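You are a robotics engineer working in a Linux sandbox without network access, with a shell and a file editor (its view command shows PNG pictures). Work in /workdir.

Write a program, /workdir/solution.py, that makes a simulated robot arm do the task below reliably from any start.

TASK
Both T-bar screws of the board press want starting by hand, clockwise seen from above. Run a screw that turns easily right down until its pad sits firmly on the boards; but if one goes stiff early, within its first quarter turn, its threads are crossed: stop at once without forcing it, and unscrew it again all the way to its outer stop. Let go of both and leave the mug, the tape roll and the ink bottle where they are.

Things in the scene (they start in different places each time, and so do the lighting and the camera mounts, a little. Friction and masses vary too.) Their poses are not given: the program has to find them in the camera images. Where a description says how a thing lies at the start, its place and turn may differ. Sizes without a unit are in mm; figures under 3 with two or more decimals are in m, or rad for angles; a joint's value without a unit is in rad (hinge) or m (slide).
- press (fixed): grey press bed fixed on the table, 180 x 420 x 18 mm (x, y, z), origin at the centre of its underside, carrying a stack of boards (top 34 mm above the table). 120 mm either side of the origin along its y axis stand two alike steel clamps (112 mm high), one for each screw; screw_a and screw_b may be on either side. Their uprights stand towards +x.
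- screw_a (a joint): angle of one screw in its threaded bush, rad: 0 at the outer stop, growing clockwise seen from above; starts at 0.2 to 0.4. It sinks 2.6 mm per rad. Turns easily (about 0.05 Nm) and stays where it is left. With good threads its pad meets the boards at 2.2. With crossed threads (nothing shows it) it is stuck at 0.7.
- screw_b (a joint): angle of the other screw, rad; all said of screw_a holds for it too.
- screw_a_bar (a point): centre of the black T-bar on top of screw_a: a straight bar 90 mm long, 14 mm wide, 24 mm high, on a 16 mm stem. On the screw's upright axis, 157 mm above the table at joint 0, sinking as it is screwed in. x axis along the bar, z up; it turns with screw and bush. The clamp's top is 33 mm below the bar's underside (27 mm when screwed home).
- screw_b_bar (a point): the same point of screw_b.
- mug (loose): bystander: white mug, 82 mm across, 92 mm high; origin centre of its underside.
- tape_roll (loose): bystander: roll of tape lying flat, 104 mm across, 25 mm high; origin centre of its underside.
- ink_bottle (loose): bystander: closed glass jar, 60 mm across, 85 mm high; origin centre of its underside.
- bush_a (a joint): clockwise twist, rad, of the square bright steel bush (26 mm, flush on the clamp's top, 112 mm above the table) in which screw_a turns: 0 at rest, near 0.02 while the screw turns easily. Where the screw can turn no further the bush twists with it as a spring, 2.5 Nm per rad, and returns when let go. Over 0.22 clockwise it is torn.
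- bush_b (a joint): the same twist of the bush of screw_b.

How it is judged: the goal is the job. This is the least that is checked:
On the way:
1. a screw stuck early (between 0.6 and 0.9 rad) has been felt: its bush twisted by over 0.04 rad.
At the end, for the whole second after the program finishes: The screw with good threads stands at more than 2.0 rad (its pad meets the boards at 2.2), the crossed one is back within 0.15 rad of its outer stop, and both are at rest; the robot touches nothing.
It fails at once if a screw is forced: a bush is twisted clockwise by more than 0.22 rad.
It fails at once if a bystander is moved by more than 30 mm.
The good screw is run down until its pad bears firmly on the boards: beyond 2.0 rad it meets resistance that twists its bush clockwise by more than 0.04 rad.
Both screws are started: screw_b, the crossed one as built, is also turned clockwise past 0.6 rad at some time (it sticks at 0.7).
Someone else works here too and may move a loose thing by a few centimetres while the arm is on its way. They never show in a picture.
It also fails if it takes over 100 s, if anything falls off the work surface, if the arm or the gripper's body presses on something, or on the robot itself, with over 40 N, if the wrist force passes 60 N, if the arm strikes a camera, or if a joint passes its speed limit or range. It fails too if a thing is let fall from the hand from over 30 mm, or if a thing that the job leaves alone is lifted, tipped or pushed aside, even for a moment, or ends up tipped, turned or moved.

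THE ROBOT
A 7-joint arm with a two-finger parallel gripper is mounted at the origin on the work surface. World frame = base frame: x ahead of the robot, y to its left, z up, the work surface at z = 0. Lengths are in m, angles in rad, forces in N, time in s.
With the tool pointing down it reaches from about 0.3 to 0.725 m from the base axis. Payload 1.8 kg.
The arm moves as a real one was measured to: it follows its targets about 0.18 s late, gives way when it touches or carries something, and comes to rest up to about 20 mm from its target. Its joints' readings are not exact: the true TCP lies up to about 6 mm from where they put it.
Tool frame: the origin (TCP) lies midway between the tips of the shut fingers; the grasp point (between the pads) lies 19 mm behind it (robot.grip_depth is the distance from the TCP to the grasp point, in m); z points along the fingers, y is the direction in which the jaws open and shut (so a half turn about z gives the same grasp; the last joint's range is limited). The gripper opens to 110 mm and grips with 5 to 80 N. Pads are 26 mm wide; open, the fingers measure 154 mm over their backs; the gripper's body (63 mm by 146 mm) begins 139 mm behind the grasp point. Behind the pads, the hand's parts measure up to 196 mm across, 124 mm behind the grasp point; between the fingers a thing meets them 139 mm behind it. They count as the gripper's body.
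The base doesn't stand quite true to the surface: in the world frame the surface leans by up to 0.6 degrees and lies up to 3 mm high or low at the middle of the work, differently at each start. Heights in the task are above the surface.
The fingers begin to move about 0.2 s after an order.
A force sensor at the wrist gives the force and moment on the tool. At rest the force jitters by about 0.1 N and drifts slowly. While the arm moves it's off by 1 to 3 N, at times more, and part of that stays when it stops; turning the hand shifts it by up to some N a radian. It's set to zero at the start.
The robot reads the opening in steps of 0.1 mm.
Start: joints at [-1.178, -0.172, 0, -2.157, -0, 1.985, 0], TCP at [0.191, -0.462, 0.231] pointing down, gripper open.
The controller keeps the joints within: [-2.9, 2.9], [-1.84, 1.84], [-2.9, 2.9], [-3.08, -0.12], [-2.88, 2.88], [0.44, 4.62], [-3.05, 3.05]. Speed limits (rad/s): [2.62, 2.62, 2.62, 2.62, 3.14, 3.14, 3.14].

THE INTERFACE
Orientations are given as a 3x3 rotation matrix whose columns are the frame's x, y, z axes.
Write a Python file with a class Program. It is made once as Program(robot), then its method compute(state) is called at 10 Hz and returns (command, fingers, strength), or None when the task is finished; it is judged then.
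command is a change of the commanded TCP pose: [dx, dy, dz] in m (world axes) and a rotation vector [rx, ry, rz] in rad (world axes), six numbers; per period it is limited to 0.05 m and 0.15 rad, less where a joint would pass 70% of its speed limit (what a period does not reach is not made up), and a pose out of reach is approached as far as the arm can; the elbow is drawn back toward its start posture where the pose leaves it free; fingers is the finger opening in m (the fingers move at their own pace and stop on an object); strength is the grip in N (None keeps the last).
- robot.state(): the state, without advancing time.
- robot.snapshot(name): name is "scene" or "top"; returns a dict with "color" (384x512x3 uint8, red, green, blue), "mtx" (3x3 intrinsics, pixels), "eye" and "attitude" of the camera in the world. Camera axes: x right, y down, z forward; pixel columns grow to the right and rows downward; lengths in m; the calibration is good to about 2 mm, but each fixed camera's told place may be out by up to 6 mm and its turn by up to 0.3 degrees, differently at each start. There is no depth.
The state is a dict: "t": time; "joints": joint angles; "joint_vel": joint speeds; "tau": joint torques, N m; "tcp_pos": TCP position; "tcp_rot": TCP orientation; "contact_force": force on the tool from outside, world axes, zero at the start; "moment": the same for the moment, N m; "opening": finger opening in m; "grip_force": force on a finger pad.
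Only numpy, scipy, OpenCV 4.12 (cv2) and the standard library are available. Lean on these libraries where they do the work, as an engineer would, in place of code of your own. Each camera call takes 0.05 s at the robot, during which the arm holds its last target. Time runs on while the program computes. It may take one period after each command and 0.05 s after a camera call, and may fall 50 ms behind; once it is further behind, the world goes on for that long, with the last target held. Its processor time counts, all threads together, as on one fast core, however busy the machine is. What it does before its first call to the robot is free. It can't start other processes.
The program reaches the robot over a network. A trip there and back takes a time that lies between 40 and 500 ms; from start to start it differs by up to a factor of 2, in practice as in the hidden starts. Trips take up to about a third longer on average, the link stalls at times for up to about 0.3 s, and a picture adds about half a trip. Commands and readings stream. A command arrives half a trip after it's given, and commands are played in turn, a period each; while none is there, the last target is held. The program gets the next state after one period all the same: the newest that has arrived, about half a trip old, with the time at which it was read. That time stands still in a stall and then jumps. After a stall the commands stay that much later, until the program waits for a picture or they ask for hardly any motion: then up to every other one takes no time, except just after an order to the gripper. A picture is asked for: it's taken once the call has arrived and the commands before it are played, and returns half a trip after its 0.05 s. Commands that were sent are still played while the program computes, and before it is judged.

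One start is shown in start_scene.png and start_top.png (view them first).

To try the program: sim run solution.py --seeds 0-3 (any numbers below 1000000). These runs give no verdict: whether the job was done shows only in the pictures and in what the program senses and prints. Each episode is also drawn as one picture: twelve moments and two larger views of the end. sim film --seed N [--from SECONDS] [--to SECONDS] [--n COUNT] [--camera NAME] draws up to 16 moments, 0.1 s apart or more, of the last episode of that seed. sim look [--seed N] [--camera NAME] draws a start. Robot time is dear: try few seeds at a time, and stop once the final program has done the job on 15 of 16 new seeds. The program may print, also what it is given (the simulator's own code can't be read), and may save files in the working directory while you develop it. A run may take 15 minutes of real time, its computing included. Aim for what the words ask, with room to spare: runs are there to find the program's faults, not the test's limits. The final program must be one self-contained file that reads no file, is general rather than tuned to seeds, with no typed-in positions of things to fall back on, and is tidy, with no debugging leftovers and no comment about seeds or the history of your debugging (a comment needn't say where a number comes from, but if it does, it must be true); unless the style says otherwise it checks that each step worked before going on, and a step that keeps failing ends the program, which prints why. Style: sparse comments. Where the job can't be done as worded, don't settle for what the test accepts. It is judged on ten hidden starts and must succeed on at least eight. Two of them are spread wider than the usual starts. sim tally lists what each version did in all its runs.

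```bash
cd /workdir; ls -la; sim --help; nproc; python3 -c "import scipy,cv2;print(scipy.__version__,cv2.__version__)"
```

View /workdir/start_scene.png

View /workdir/start_top.png

```text
total 504
drwxr-xr-x  3 agent agent   4096 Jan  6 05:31 .
drwxr-xr-x 23 root  root    4096 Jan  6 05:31 ..
drwxr-xr-x  2 agent agent   4096 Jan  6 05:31 pics
-rw-r--r--  1 agent agent 244490 Jan  1  1970 start_scene.png
-rw-r--r--  1 agent agent 255276 Jan  1  1970 start_top.png
usage: sim [-h] {run,look,film,tally} ...

positional arguments:
  {run,look,film,tally}

options:
  -h, --help            show this help message and exit
4
1.16.1 4.12.0
```

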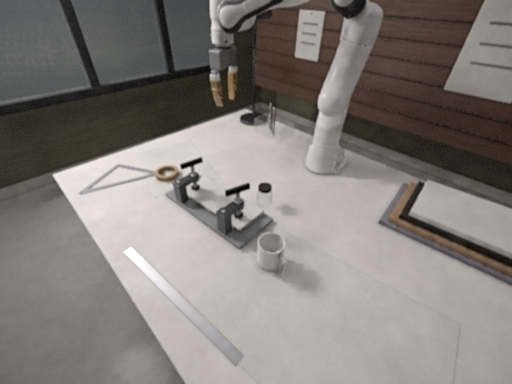

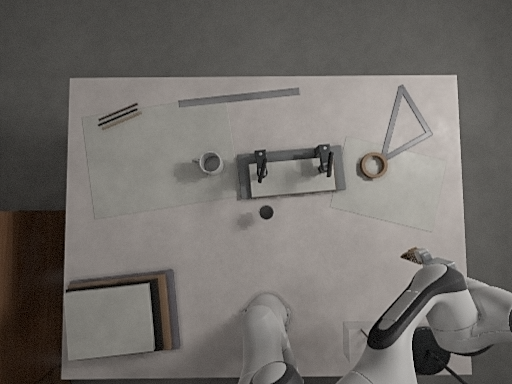

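```bash
cd /workdir; for c in run look film tally; do sim $c --help; done; ls pics; sim tally
cat > cap.py <<'E'
import numpy as np, pickle, time, os
class Program:
    def __init__(s, robot):
        s.r=robot
    def compute(s, st):
        d={'st':st,'gd':s.r.grip_depth}
        for n in ('scene','top'):
            d[n]=[s.r.snapshot(n) for _ in range(3)]
        os.makedirs('data',exist_ok=True)
        k=len(os.listdir('data'))
        pickle.dump(d,open('data/%d.pkl'%time.time_ns(),'wb'))
        print(st, s.r.state()['t'], [ (n,{k:v for k,v in d[n][0].items() if k!='color'}) for n in ('scene','top')], dir(s.r))
        return None
E
sim look --seed 1; ls pics
```

```text
usage: sim run [-h] [--seeds SEEDS] [--film] program

positional arguments:
  program

options:
  -h, --help     show this help message and exit
  --seeds SEEDS
  --film
usage: sim look [-h] [--seed SEED] [--camera CAMERA]

options:
  -h, --help       show this help message and exit
  --seed SEED
  --camera CAMERA
usage: sim film [-h] [--seed SEED] [--from START] [--to STOP] [--n N]
                [--camera CAMERA]

options:
  -h, --help       show this help message and exit
  --seed SEED
  --from START
  --to STOP
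  --n N
  --camera CAMERA
usage: sim tally [-h] [program]

positional arguments:
  program

options:
  -h, --help  show this help message and exit
no runs yet
picture: /workdir/pics/look_1.png
look_1.png
```

```bash
cd /workdir; time sim run cap.py --seeds 0-7; ls pics data
```

View /workdir/pics/look_1.png

```text
seed 0: ran (2.6 s)
  peaks (forces smoothed over 0.04 s; joint_speed as a share of its limit): {'wrist_N': 0.07, 'joint_speed': 0.0}
  printed:
    {'t': 0.0, 'joints': array([-1.17800232e+00, -1.71849234e-01,  4.60752560e-06, -2.15948997e+00,
           -7.51773463e-08,  1.98521029e+00,  4.39215262e-06]), 'joint_vel': array([-0.00127492, -0.00060193, -0.0007922 ,  0.00012705,  0.0005452 ,
            0.00225891,  0.00034346]), 'tau': array([-6.00716039e-02, -2.69409222e+01, -2.25690919e-01,  2.55739624e+01,
            7.56412973e-01,  2.78853186e+00, -1.06315679e-02]), 'tcp_pos': array([ 0.19097471, -0.46092433,  0.22990324]), 'tcp_rot': array([[ 3.82770163e-01, -9.23843133e-01, -9.31103723e-04],
           [-9.23840406e-01, -3.82771296e-01,  2.24501281e-03],
           [-2.43043944e-03,  8.67323091e-07, -9.99997046e-01]]), 'contact_force': array([0., 0., 0.]), 'moment': array([-0.00390947, -0.00252879, -0.00588047]), 'grip_force': 0.0, 'opening': 0.110484} 1.25 [('scene', {'mtx': array([[255.9660378 ,   0.        , 252.56890731],
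           [  0.        , 255.9660378 , 194.9973805 ],
           [  0.        ,   0.        ,   1.        ]]), 'eye': array([0.96636296, 0.50068069, 0.66447735]), 'attitude': array([[-0.69684554,  0.44607104, -0.56162881],
           [ 0.7171259 ,  0.44610773, -0.53546086],
           [ 0.01169337, -0.77589208, -0.63075728]])}), ('top', {'mtx': array([[310.88143063,   0.        , 254.33656508],
           [  0.        , 310.88143063, 186.91306321],
           [  0.        ,   0.        ,   1.        ]]), 'eye': array([0.38984127, 0.02503374, 1.26845989]), 'attitude': array([[ 0.01110068, -0.99687775,  0.07817631],
           [-0.9999182 , -0.01056974,  0.00720207],
           [-0.00635328, -0.07824986, -0.99691353]])})] ['PlanningError', '__class__', '__delattr__', '__dict__', '__dir__', '__doc__', '__eq__', '__format__', '__ge__', '__getattribute__', '__getstate__', '__gt__', '__hash__', '__init__', '__init_subclass__', '__le__', '__lt__', '__module__', '__ne__', '__new__', '__reduce__', '__reduce_ex__', '__repr__', '__setattr__', '__sizeof__', '__str__', '__subclasshook__', '__weakref__', 'grip_depth', 'snapshot', 'state']
seed 1: ran (2.6 s)
  peaks (forces smoothed over 0.04 s; joint_speed as a share of its limit): {'wrist_N': 0.07, 'joint_speed': 0.0}
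  printed:
    {'t': 0.0, 'joints': array([-1.17799962e+00, -1.71847443e-01,  5.69312799e-07, -2.15949428e+00,
            8.34113396e-07,  1.98521658e+00, -1.08217795e-06]), 'joint_vel': array([-0.00121084,  0.00025514,  0.00139874,  0.00131586,  0.00093438,
            0.00111262,  0.00031664]), 'tau': array([ 2.06828828e-01, -2.70065860e+01,  9.11631553e-02,  2.55685849e+01,
            7.80236624e-01,  2.78367096e+00, -1.09040854e-02]), 'tcp_pos': array([ 0.19097449, -0.4609246 ,  0.22990086]), 'tcp_rot': array([[ 3.82773702e-01, -9.23841669e-01, -9.29621400e-04],
           [-9.23838940e-01, -3.82774831e-01,  2.24542179e-03],
           [-2.43024989e-03, -6.67962980e-07, -9.99997047e-01]]), 'contact_force': array([0., 0., 0.]), 'moment': array([ 0.00580291, -0.01327678,  0.00392807]), 'grip_force': 0.0, 'opening': 0.110484} 1.2417 [('scene', {'mtx': array([[255.9660378 ,   0.        , 252.56890731],
           [  0.        , 255.9660378 , 194.9973805 ],
           [  0.        ,   0.        ,   1.        ]]), 'eye': array([0.95584356, 0.5254807 , 0.65543071]), 'attitude': array([[-0.72861456,  0.44257295, -0.52273321],
           [ 0.68483385,  0.45836337, -0.56648532],
           [-0.01110932, -0.77073485, -0.63705916]])}), ('top', {'mtx': array([[310.88143063,   0.        , 254.33656508],
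           [  0.        , 310.88143063, 186.91306321],
           [  0.        ,   0.        ,   1.        ]]), 'eye': array([0.39931173, 0.05345311, 1.24828592]), 'attitude': array([[ 0.01452095, -0.99722284,  0.07304626],
           [-0.99956656, -0.01634845, -0.02448304],
           [ 0.02560923, -0.07265908, -0.997028  ]])})] ['PlanningError', '__class__', '__delattr__', '__dict__', '__dir__', '__doc__', '__eq__', '__format__', '__ge__', '__getattribute__', '__getstate__', '__gt__', '__hash__', '__init__', '__init_subclass__', '__le__', '__lt__', '__module__', '__ne__', '__new__', '__reduce__', '__reduce_ex__', '__repr__', '__setattr__', '__sizeof__', '__str__', '__subclasshook__', '__weakref__', 'grip_depth', 'snapshot', 'state']
seed 2: ran (2.3 s)
  peaks (forces smoothed over 0.04 s; joint_speed as a share of its limit): {'wrist_N': 0.05, 'joint_speed': 0.0}
  printed:
    {'t': 0.0, 'joints': array([-1.17799583e+00, -1.71846571e-01,  2.48010298e-06, -2.15949045e+00,
           -2.21736645e-06,  1.98522081e+00,  6.57566933e-07]), 'joint_vel': array([ 0.00072809,  0.00040127,  0.000597  , -0.00098019,  0.00085918,
            0.00030388, -0.00054505]), 'tau': array([-1.22717441e-01, -2.69241943e+01, -3.08569782e-01,  2.55769350e+01,
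            7.55256781e-01,  2.79089339e+00, -2.06326614e-02]), 'tcp_pos': array([ 0.19097743, -0.46092665,  0.2299026 ]), 'tcp_rot': array([[ 3.82778477e-01, -9.23839690e-01, -9.29768161e-04],
           [-9.23836980e-01, -3.82779606e-01,  2.23758929e-03],
           [-2.42307009e-03,  2.45318894e-06, -9.99997064e-01]]), 'contact_force': array([0., 0., 0.]), 'moment': array([ 0.00146144,  0.00762444, -0.00415256]), 'grip_force': 0.0, 'opening': 0.110484} 0.9667 [('scene', {'mtx': array([[255.9660378 ,   0.        , 252.56890731],
           [  0.        , 255.9660378 , 194.9973805 ],
           [  0.        ,   0.        ,   1.        ]]), 'eye': array([0.93761212, 0.52606175, 0.65744337]), 'attitude': array([[-0.73645886,  0.41374732, -0.5352023 ],
           [ 0.67620719,  0.47280886, -0.56497399],
           [ 0.01929191, -0.77798775, -0.62798319]])}), ('top', {'mtx': array([[310.88143063,   0.        , 254.33656508],
           [  0.        , 310.88143063, 186.91306321],
           [  0.        ,   0.        ,   1.        ]]), 'eye': array([0.38459538, 0.01544794, 1.2480644 ]), 'attitude': array([[ 2.42428933e-03, -9.97110706e-01,  7.59234055e-02],
           [-9.99286803e-01,  4.45463440e-04,  3.77582733e-02],
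           [-3.76829997e-02, -7.59607941e-02, -9.96398489e-01]])})] ['PlanningError', '__class__', '__delattr__', '__dict__', '__dir__', '__doc__', '__eq__', '__format__', '__ge__', '__getattribute__', '__getstate__', '__gt__', '__hash__', '__init__', '__init_subclass__', '__le__', '__lt__', '__module__', '__ne__', '__new__', '__reduce__', '__reduce_ex__', '__repr__', '__setattr__', '__sizeof__', '__str__', '__subclasshook__', '__weakref__', 'grip_depth', 'snapshot', 'state']
seed 3: ran (2.22 s)
  peaks (forces smoothed over 0.04 s; joint_speed as a share of its limit): {'wrist_N': 0.05, 'joint_speed': 0.0}
  printed:
    {'t': 0.0, 'joints': array([-1.17799844e+00, -1.71851859e-01, -4.02559941e-07, -2.15949601e+00,
            4.51375751e-06,  1.98521697e+00,  1.66246978e-06]), 'joint_vel': array([ 0.00011744,  0.00045311, -0.00028076, -0.00062887,  0.00037645,
           -0.00053433, -0.00015836]), 'tau': array([-2.69503339e-01, -2.71231175e+01, -4.86309748e-01,  2.55244404e+01,
            7.42684966e-01,  2.77566557e+00, -8.28255657e-03]), 'tcp_pos': array([ 0.19097551, -0.46092401,  0.22990228]), 'tcp_rot': array([[ 3.82770004e-01, -9.23843205e-01, -9.25181296e-04],
           [-9.23840480e-01, -3.82771122e-01,  2.24393754e-03],
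           [-2.42717913e-03, -4.19204880e-06, -9.99997054e-01]]), 'contact_force': array([0., 0., 0.]), 'moment': array([-0.00386209, -0.005369  , -0.00821013]), 'grip_force': 0.0, 'opening': 0.110484} 0.8833 [('scene', {'mtx': array([[255.9660378 ,   0.        , 252.56890731],
           [  0.        , 255.9660378 , 194.9973805 ],
           [  0.        ,   0.        ,   1.        ]]), 'eye': array([0.94926295, 0.5285119 , 0.65826995]), 'attitude': array([[-0.73397557,  0.41943638, -0.53418441],
           [ 0.67911519,  0.44272463, -0.58548908],
           [-0.00907883, -0.79250743, -0.60979468]])}), ('top', {'mtx': array([[310.88143063,   0.        , 254.33656508],
           [  0.        , 310.88143063, 186.91306321],
           [  0.        ,   0.        ,   1.        ]]), 'eye': array([0.40299604, 0.01691041, 1.27875133]), 'attitude': array([[ 0.01500977, -0.99873714,  0.04794604],
           [-0.99985347, -0.01459727,  0.00894192],
           [-0.00823075, -0.04807323, -0.9988099 ]])})] ['PlanningError', '__class__', '__delattr__', '__dict__', '__dir__', '__doc__', '__eq__', '__format__', '__ge__', '__getattribute__', '__getstate__', '__gt__', '__hash__', '__init__', '__init_subclass__', '__le__', '__lt__', '__module__', '__ne__', '__new__', '__reduce__', '__reduce_ex__', '__repr__', '__setattr__', '__sizeof__', '__str__', '__subclasshook__', '__weakref__', 'grip_depth', 'snapshot', 'state']
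seed 4: ran (2.3 s)
  peaks (forces smoothed over 0.04 s; joint_speed as a share of its limit): {'wrist_N': 0.06, 'joint_speed': 0.0}
  printed:
    {'t': 0.0, 'joints': array([-1.17799895e+00, -1.71848766e-01,  1.62574295e-06, -2.15949102e+00,
            1.30102437e-06,  1.98521464e+00, -4.76761994e-06]), 'joint_vel': array([-2.35327737e-04, -7.46886077e-04, -7.91601895e-04,  9.48691341e-05,
            2.03080680e-04, -1.62663536e-04, -2.03418967e-04]), 'tau': array([ 1.62761337e-01, -2.70835550e+01,  2.50114903e-02,  2.55466176e+01,
            7.66442693e-01,  2.78687654e+00, -2.28772633e-02]), 'tcp_pos': array([ 0.19097571, -0.46092502,  0.22990289]), 'tcp_rot': array([[ 3.82778511e-01, -9.23839677e-01, -9.28387359e-04],
           [-9.23836954e-01, -3.82779637e-01,  2.24307716e-03],
           [-2.42761145e-03, -9.23183405e-07, -9.99997053e-01]]), 'contact_force': array([0., 0., 0.]), 'moment': array([ 0.01524964, -0.01095293,  0.01637637]), 'grip_force': 0.0, 'opening': 0.110484} 0.9667 [('scene', {'mtx': array([[255.9660378 ,   0.        , 252.56890731],
           [  0.        , 255.9660378 , 194.9973805 ],
           [  0.        ,   0.        ,   1.        ]]), 'eye': array([0.98308688, 0.5221948 , 0.64799413]), 'attitude': array([[-0.69680927,  0.40094758, -0.59472504],
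           [ 0.71694067,  0.4139484 , -0.5609303 ],
           [ 0.02128183, -0.817244  , -0.57589871]])}), ('top', {'mtx': array([[310.88143063,   0.        , 254.33656508],
           [  0.        , 310.88143063, 186.91306321],
           [  0.        ,   0.        ,   1.        ]]), 'eye': array([0.41315126, 0.02584089, 1.27492325]), 'attitude': array([[-2.73047940e-02, -9.97094215e-01,  7.11166235e-02],
           [-9.99627017e-01,  2.72729227e-02, -1.41930701e-03],
           [-5.24375368e-04, -7.11288521e-02, -9.97466998e-01]])})] ['PlanningError', '__class__', '__delattr__', '__dict__', '__dir__', '__doc__', '__eq__', '__format__', '__ge__', '__getattribute__', '__getstate__', '__gt__', '__hash__', '__init__', '__init_subclass__', '__le__', '__lt__', '__module__', '__ne__', '__new__', '__reduce__', '__reduce_ex__', '__repr__', '__setattr__', '__sizeof__', '__str__', '__subclasshook__', '__weakref__', 'grip_depth', 'snapshot', 'state']
seed 5: ran (2.23 s)
  peaks (forces smoothed over 0.04 s; joint_speed as a share of its limit): {'wrist_N': 0.09, 'joint_speed': 0.0}
  printed:
    {'t': 0.0, 'joints': array([-1.17799816e+00, -1.71850096e-01,  7.73056195e-07, -2.15949424e+00,
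            1.92545773e-06,  1.98521149e+00, -5.54991170e-06]), 'joint_vel': array([-6.24823636e-04, -1.21798963e-03,  5.98492678e-04,  8.80374832e-05,
            6.66789869e-04, -1.50604982e-03, -5.84386624e-04]), 'tau': array([-8.58828481e-02, -2.68660776e+01, -2.64084672e-01,  2.55782372e+01,
            7.51817563e-01,  2.79546864e+00, -6.96187669e-03]), 'tcp_pos': array([ 0.19097497, -0.46092279,  0.22990176]), 'tcp_rot': array([[ 3.82778954e-01, -9.23839493e-01, -9.29652008e-04],
           [-9.23836758e-01, -3.82780083e-01,  2.24800390e-03],
           [-2.43264706e-03, -1.64188441e-06, -9.99997041e-01]]), 'contact_force': array([0., 0., 0.]), 'moment': array([-0.00128877,  0.00344963,  0.00552979]), 'grip_force': 0.0, 'opening': 0.110484} 0.9 [('scene', {'mtx': array([[255.9660378 ,   0.        , 252.56890731],
           [  0.        , 255.9660378 , 194.9973805 ],
           [  0.        ,   0.        ,   1.        ]]), 'eye': array([0.97854098, 0.51991192, 0.65907595]), 'attitude': array([[-0.72198709,  0.41524956, -0.55344597],
           [ 0.69188127,  0.44012068, -0.57235836],
           [ 0.00591146, -0.79615425, -0.60506485]])}), ('top', {'mtx': array([[310.88143063,   0.        , 254.33656508],
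           [  0.        , 310.88143063, 186.91306321],
           [  0.        ,   0.        ,   1.        ]]), 'eye': array([0.39305776, 0.02083512, 1.27821892]), 'attitude': array([[-0.00690897, -0.99764472,  0.06824428],
           [-0.99997258,  0.00707486,  0.00218943],
           [-0.00266709, -0.06822729, -0.99766624]])})] ['PlanningError', '__class__', '__delattr__', '__dict__', '__dir__', '__doc__', '__eq__', '__format__', '__ge__', '__getattribute__', '__getstate__', '__gt__', '__hash__', '__init__', '__init_subclass__', '__le__', '__lt__', '__module__', '__ne__', '__new__', '__reduce__', '__reduce_ex__', '__repr__', '__setattr__', '__sizeof__', '__str__', '__subclasshook__', '__weakref__', 'grip_depth', 'snapshot', 'state']
seed 6: ran (2.3 s)
  peaks (forces smoothed over 0.04 s; joint_speed as a share of its limit): {'wrist_N': 0.05, 'joint_speed': 0.0}
  printed:
    {'t': 0.0, 'joints': array([-1.17800270e+00, -1.71850029e-01,  6.68709971e-07, -2.15949207e+00,
           -3.27499270e-06,  1.98521879e+00, -7.96506631e-07]), 'joint_vel': array([-2.89134913e-05, -4.65142107e-04, -3.51991283e-04,  2.28179514e-04,
            6.37075669e-06, -8.97372422e-05,  8.00422384e-04]), 'tau': array([ 1.63121549e-01, -2.69578446e+01,  2.40559640e-02,  2.55698381e+01,
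            7.61589365e-01,  2.79069464e+00, -1.74140699e-02]), 'tcp_pos': array([ 0.19097279, -0.46092744,  0.22990338]), 'tcp_rot': array([[ 3.82772214e-01, -9.23842284e-01, -9.30426543e-04],
           [-9.23839575e-01, -3.82773345e-01,  2.23751320e-03],
           [-2.42325179e-03,  3.10697989e-06, -9.99997064e-01]]), 'contact_force': array([0., 0., 0.]), 'moment': array([0.00670898, 0.00244147, 0.00311167]), 'grip_force': 0.0, 'opening': 0.110484} 0.95 [('scene', {'mtx': array([[255.9660378 ,   0.        , 252.56890731],
           [  0.        , 255.9660378 , 194.9973805 ],
           [  0.        ,   0.        ,   1.        ]]), 'eye': array([0.97304121, 0.53117621, 0.66403756]), 'attitude': array([[-0.7117195 ,  0.42345013, -0.56048669],
           [ 0.70223641,  0.4491895 , -0.55235208],
           [ 0.01787117, -0.78671391, -0.61705902]])}), ('top', {'mtx': array([[310.88143063,   0.        , 254.33656508],
           [  0.        , 310.88143063, 186.91306321],
           [  0.        ,   0.        ,   1.        ]]), 'eye': array([0.39351598, 0.03455105, 1.24895275]), 'attitude': array([[ 0.01855014, -0.99588485,  0.08870883],
           [-0.9997688 , -0.01944084, -0.00918718],
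           [ 0.01087394, -0.0885179 , -0.99601523]])})] ['PlanningError', '__class__', '__delattr__', '__dict__', '__dir__', '__doc__', '__eq__', '__format__', '__ge__', '__getattribute__', '__getstate__', '__gt__', '__hash__', '__init__', '__init_subclass__', '__le__', '__lt__', '__module__', '__ne__', '__new__', '__reduce__', '__reduce_ex__', '__repr__', '__setattr__', '__sizeof__', '__str__', '__subclasshook__', '__weakref__', 'grip_depth', 'snapshot', 'state']
seed 7: ran (2.47 s)
  peaks (forces smoothed over 0.04 s; joint_speed as a share of its limit): {'wrist_N': 0.08, 'joint_speed': 0.0}
  printed:
    {'t': 0.0, 'joints': array([-1.17800172e+00, -1.71846506e-01,  1.00318837e-07, -2.15949654e+00,
            1.12215314e-06,  1.98521441e+00, -6.49128275e-07]), 'joint_vel': array([ 1.83789039e-04,  7.24951048e-04,  8.43744473e-04, -4.74332705e-05,
            5.13628064e-04,  7.44662160e-04, -1.37018837e-03]), 'tau': array([-1.87981152e-01, -2.69311068e+01, -4.13404258e-01,  2.55866468e+01,
            7.44834406e-01,  2.78037337e+00, -9.82905809e-03]), 'tcp_pos': array([ 0.19097269, -0.46092337,  0.22989914]), 'tcp_rot': array([[ 3.82770823e-01, -9.23842860e-01, -9.31351895e-04],
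           [-9.23840119e-01, -3.82771956e-01,  2.25051305e-03],
           [-2.43561580e-03, -1.01048651e-06, -9.99997034e-01]]), 'contact_force': array([0., 0., 0.]), 'moment': array([-0.00818948,  0.00548437,  0.01485751]), 'grip_force': 0.0, 'opening': 0.110484} 1.125 [('scene', {'mtx': array([[255.9660378 ,   0.        , 252.56890731],
           [  0.        , 255.9660378 , 194.9973805 ],
           [  0.        ,   0.        ,   1.        ]]), 'eye': array([0.93841246, 0.50563652, 0.64187504]), 'attitude': array([[-0.71426779,  0.44956462, -0.53638902],
           [ 0.69967565,  0.4405062 , -0.5625018 ],
           [-0.01659822, -0.77707525, -0.62918881]])}), ('top', {'mtx': array([[310.88143063,   0.        , 254.33656508],
           [  0.        , 310.88143063, 186.91306321],
           [  0.        ,   0.        ,   1.        ]]), 'eye': array([0.36795416, 0.02176918, 1.25698682]), 'attitude': array([[ 0.02990149, -0.99467682,  0.09860992],
           [-0.99931265, -0.02758581,  0.02476391],
           [-0.02191185, -0.09928262, -0.99481799]])})] ['PlanningError', '__class__', '__delattr__', '__dict__', '__dir__', '__doc__', '__eq__', '__format__', '__ge__', '__getattribute__', '__getstate__', '__gt__', '__hash__', '__init__', '__init_subclass__', '__le__', '__lt__', '__module__', '__ne__', '__new__', '__reduce__', '__reduce_ex__', '__repr__', '__setattr__', '__sizeof__', '__str__', '__subclasshook__', '__weakref__', 'grip_depth', 'snapshot', 'state']
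8 run
data:
1799213539394295995.pkl
1799213539599643682.pkl
1799213539851737662.pkl
1799213539876887860.pkl
1799213542820803916.pkl
1799213542823838208.pkl
1799213543488692223.pkl
1799213543655578303.pkl

pics:
look_1.png

real	0m7.610s
user	0m0.021s
sys	0m0.009s
```

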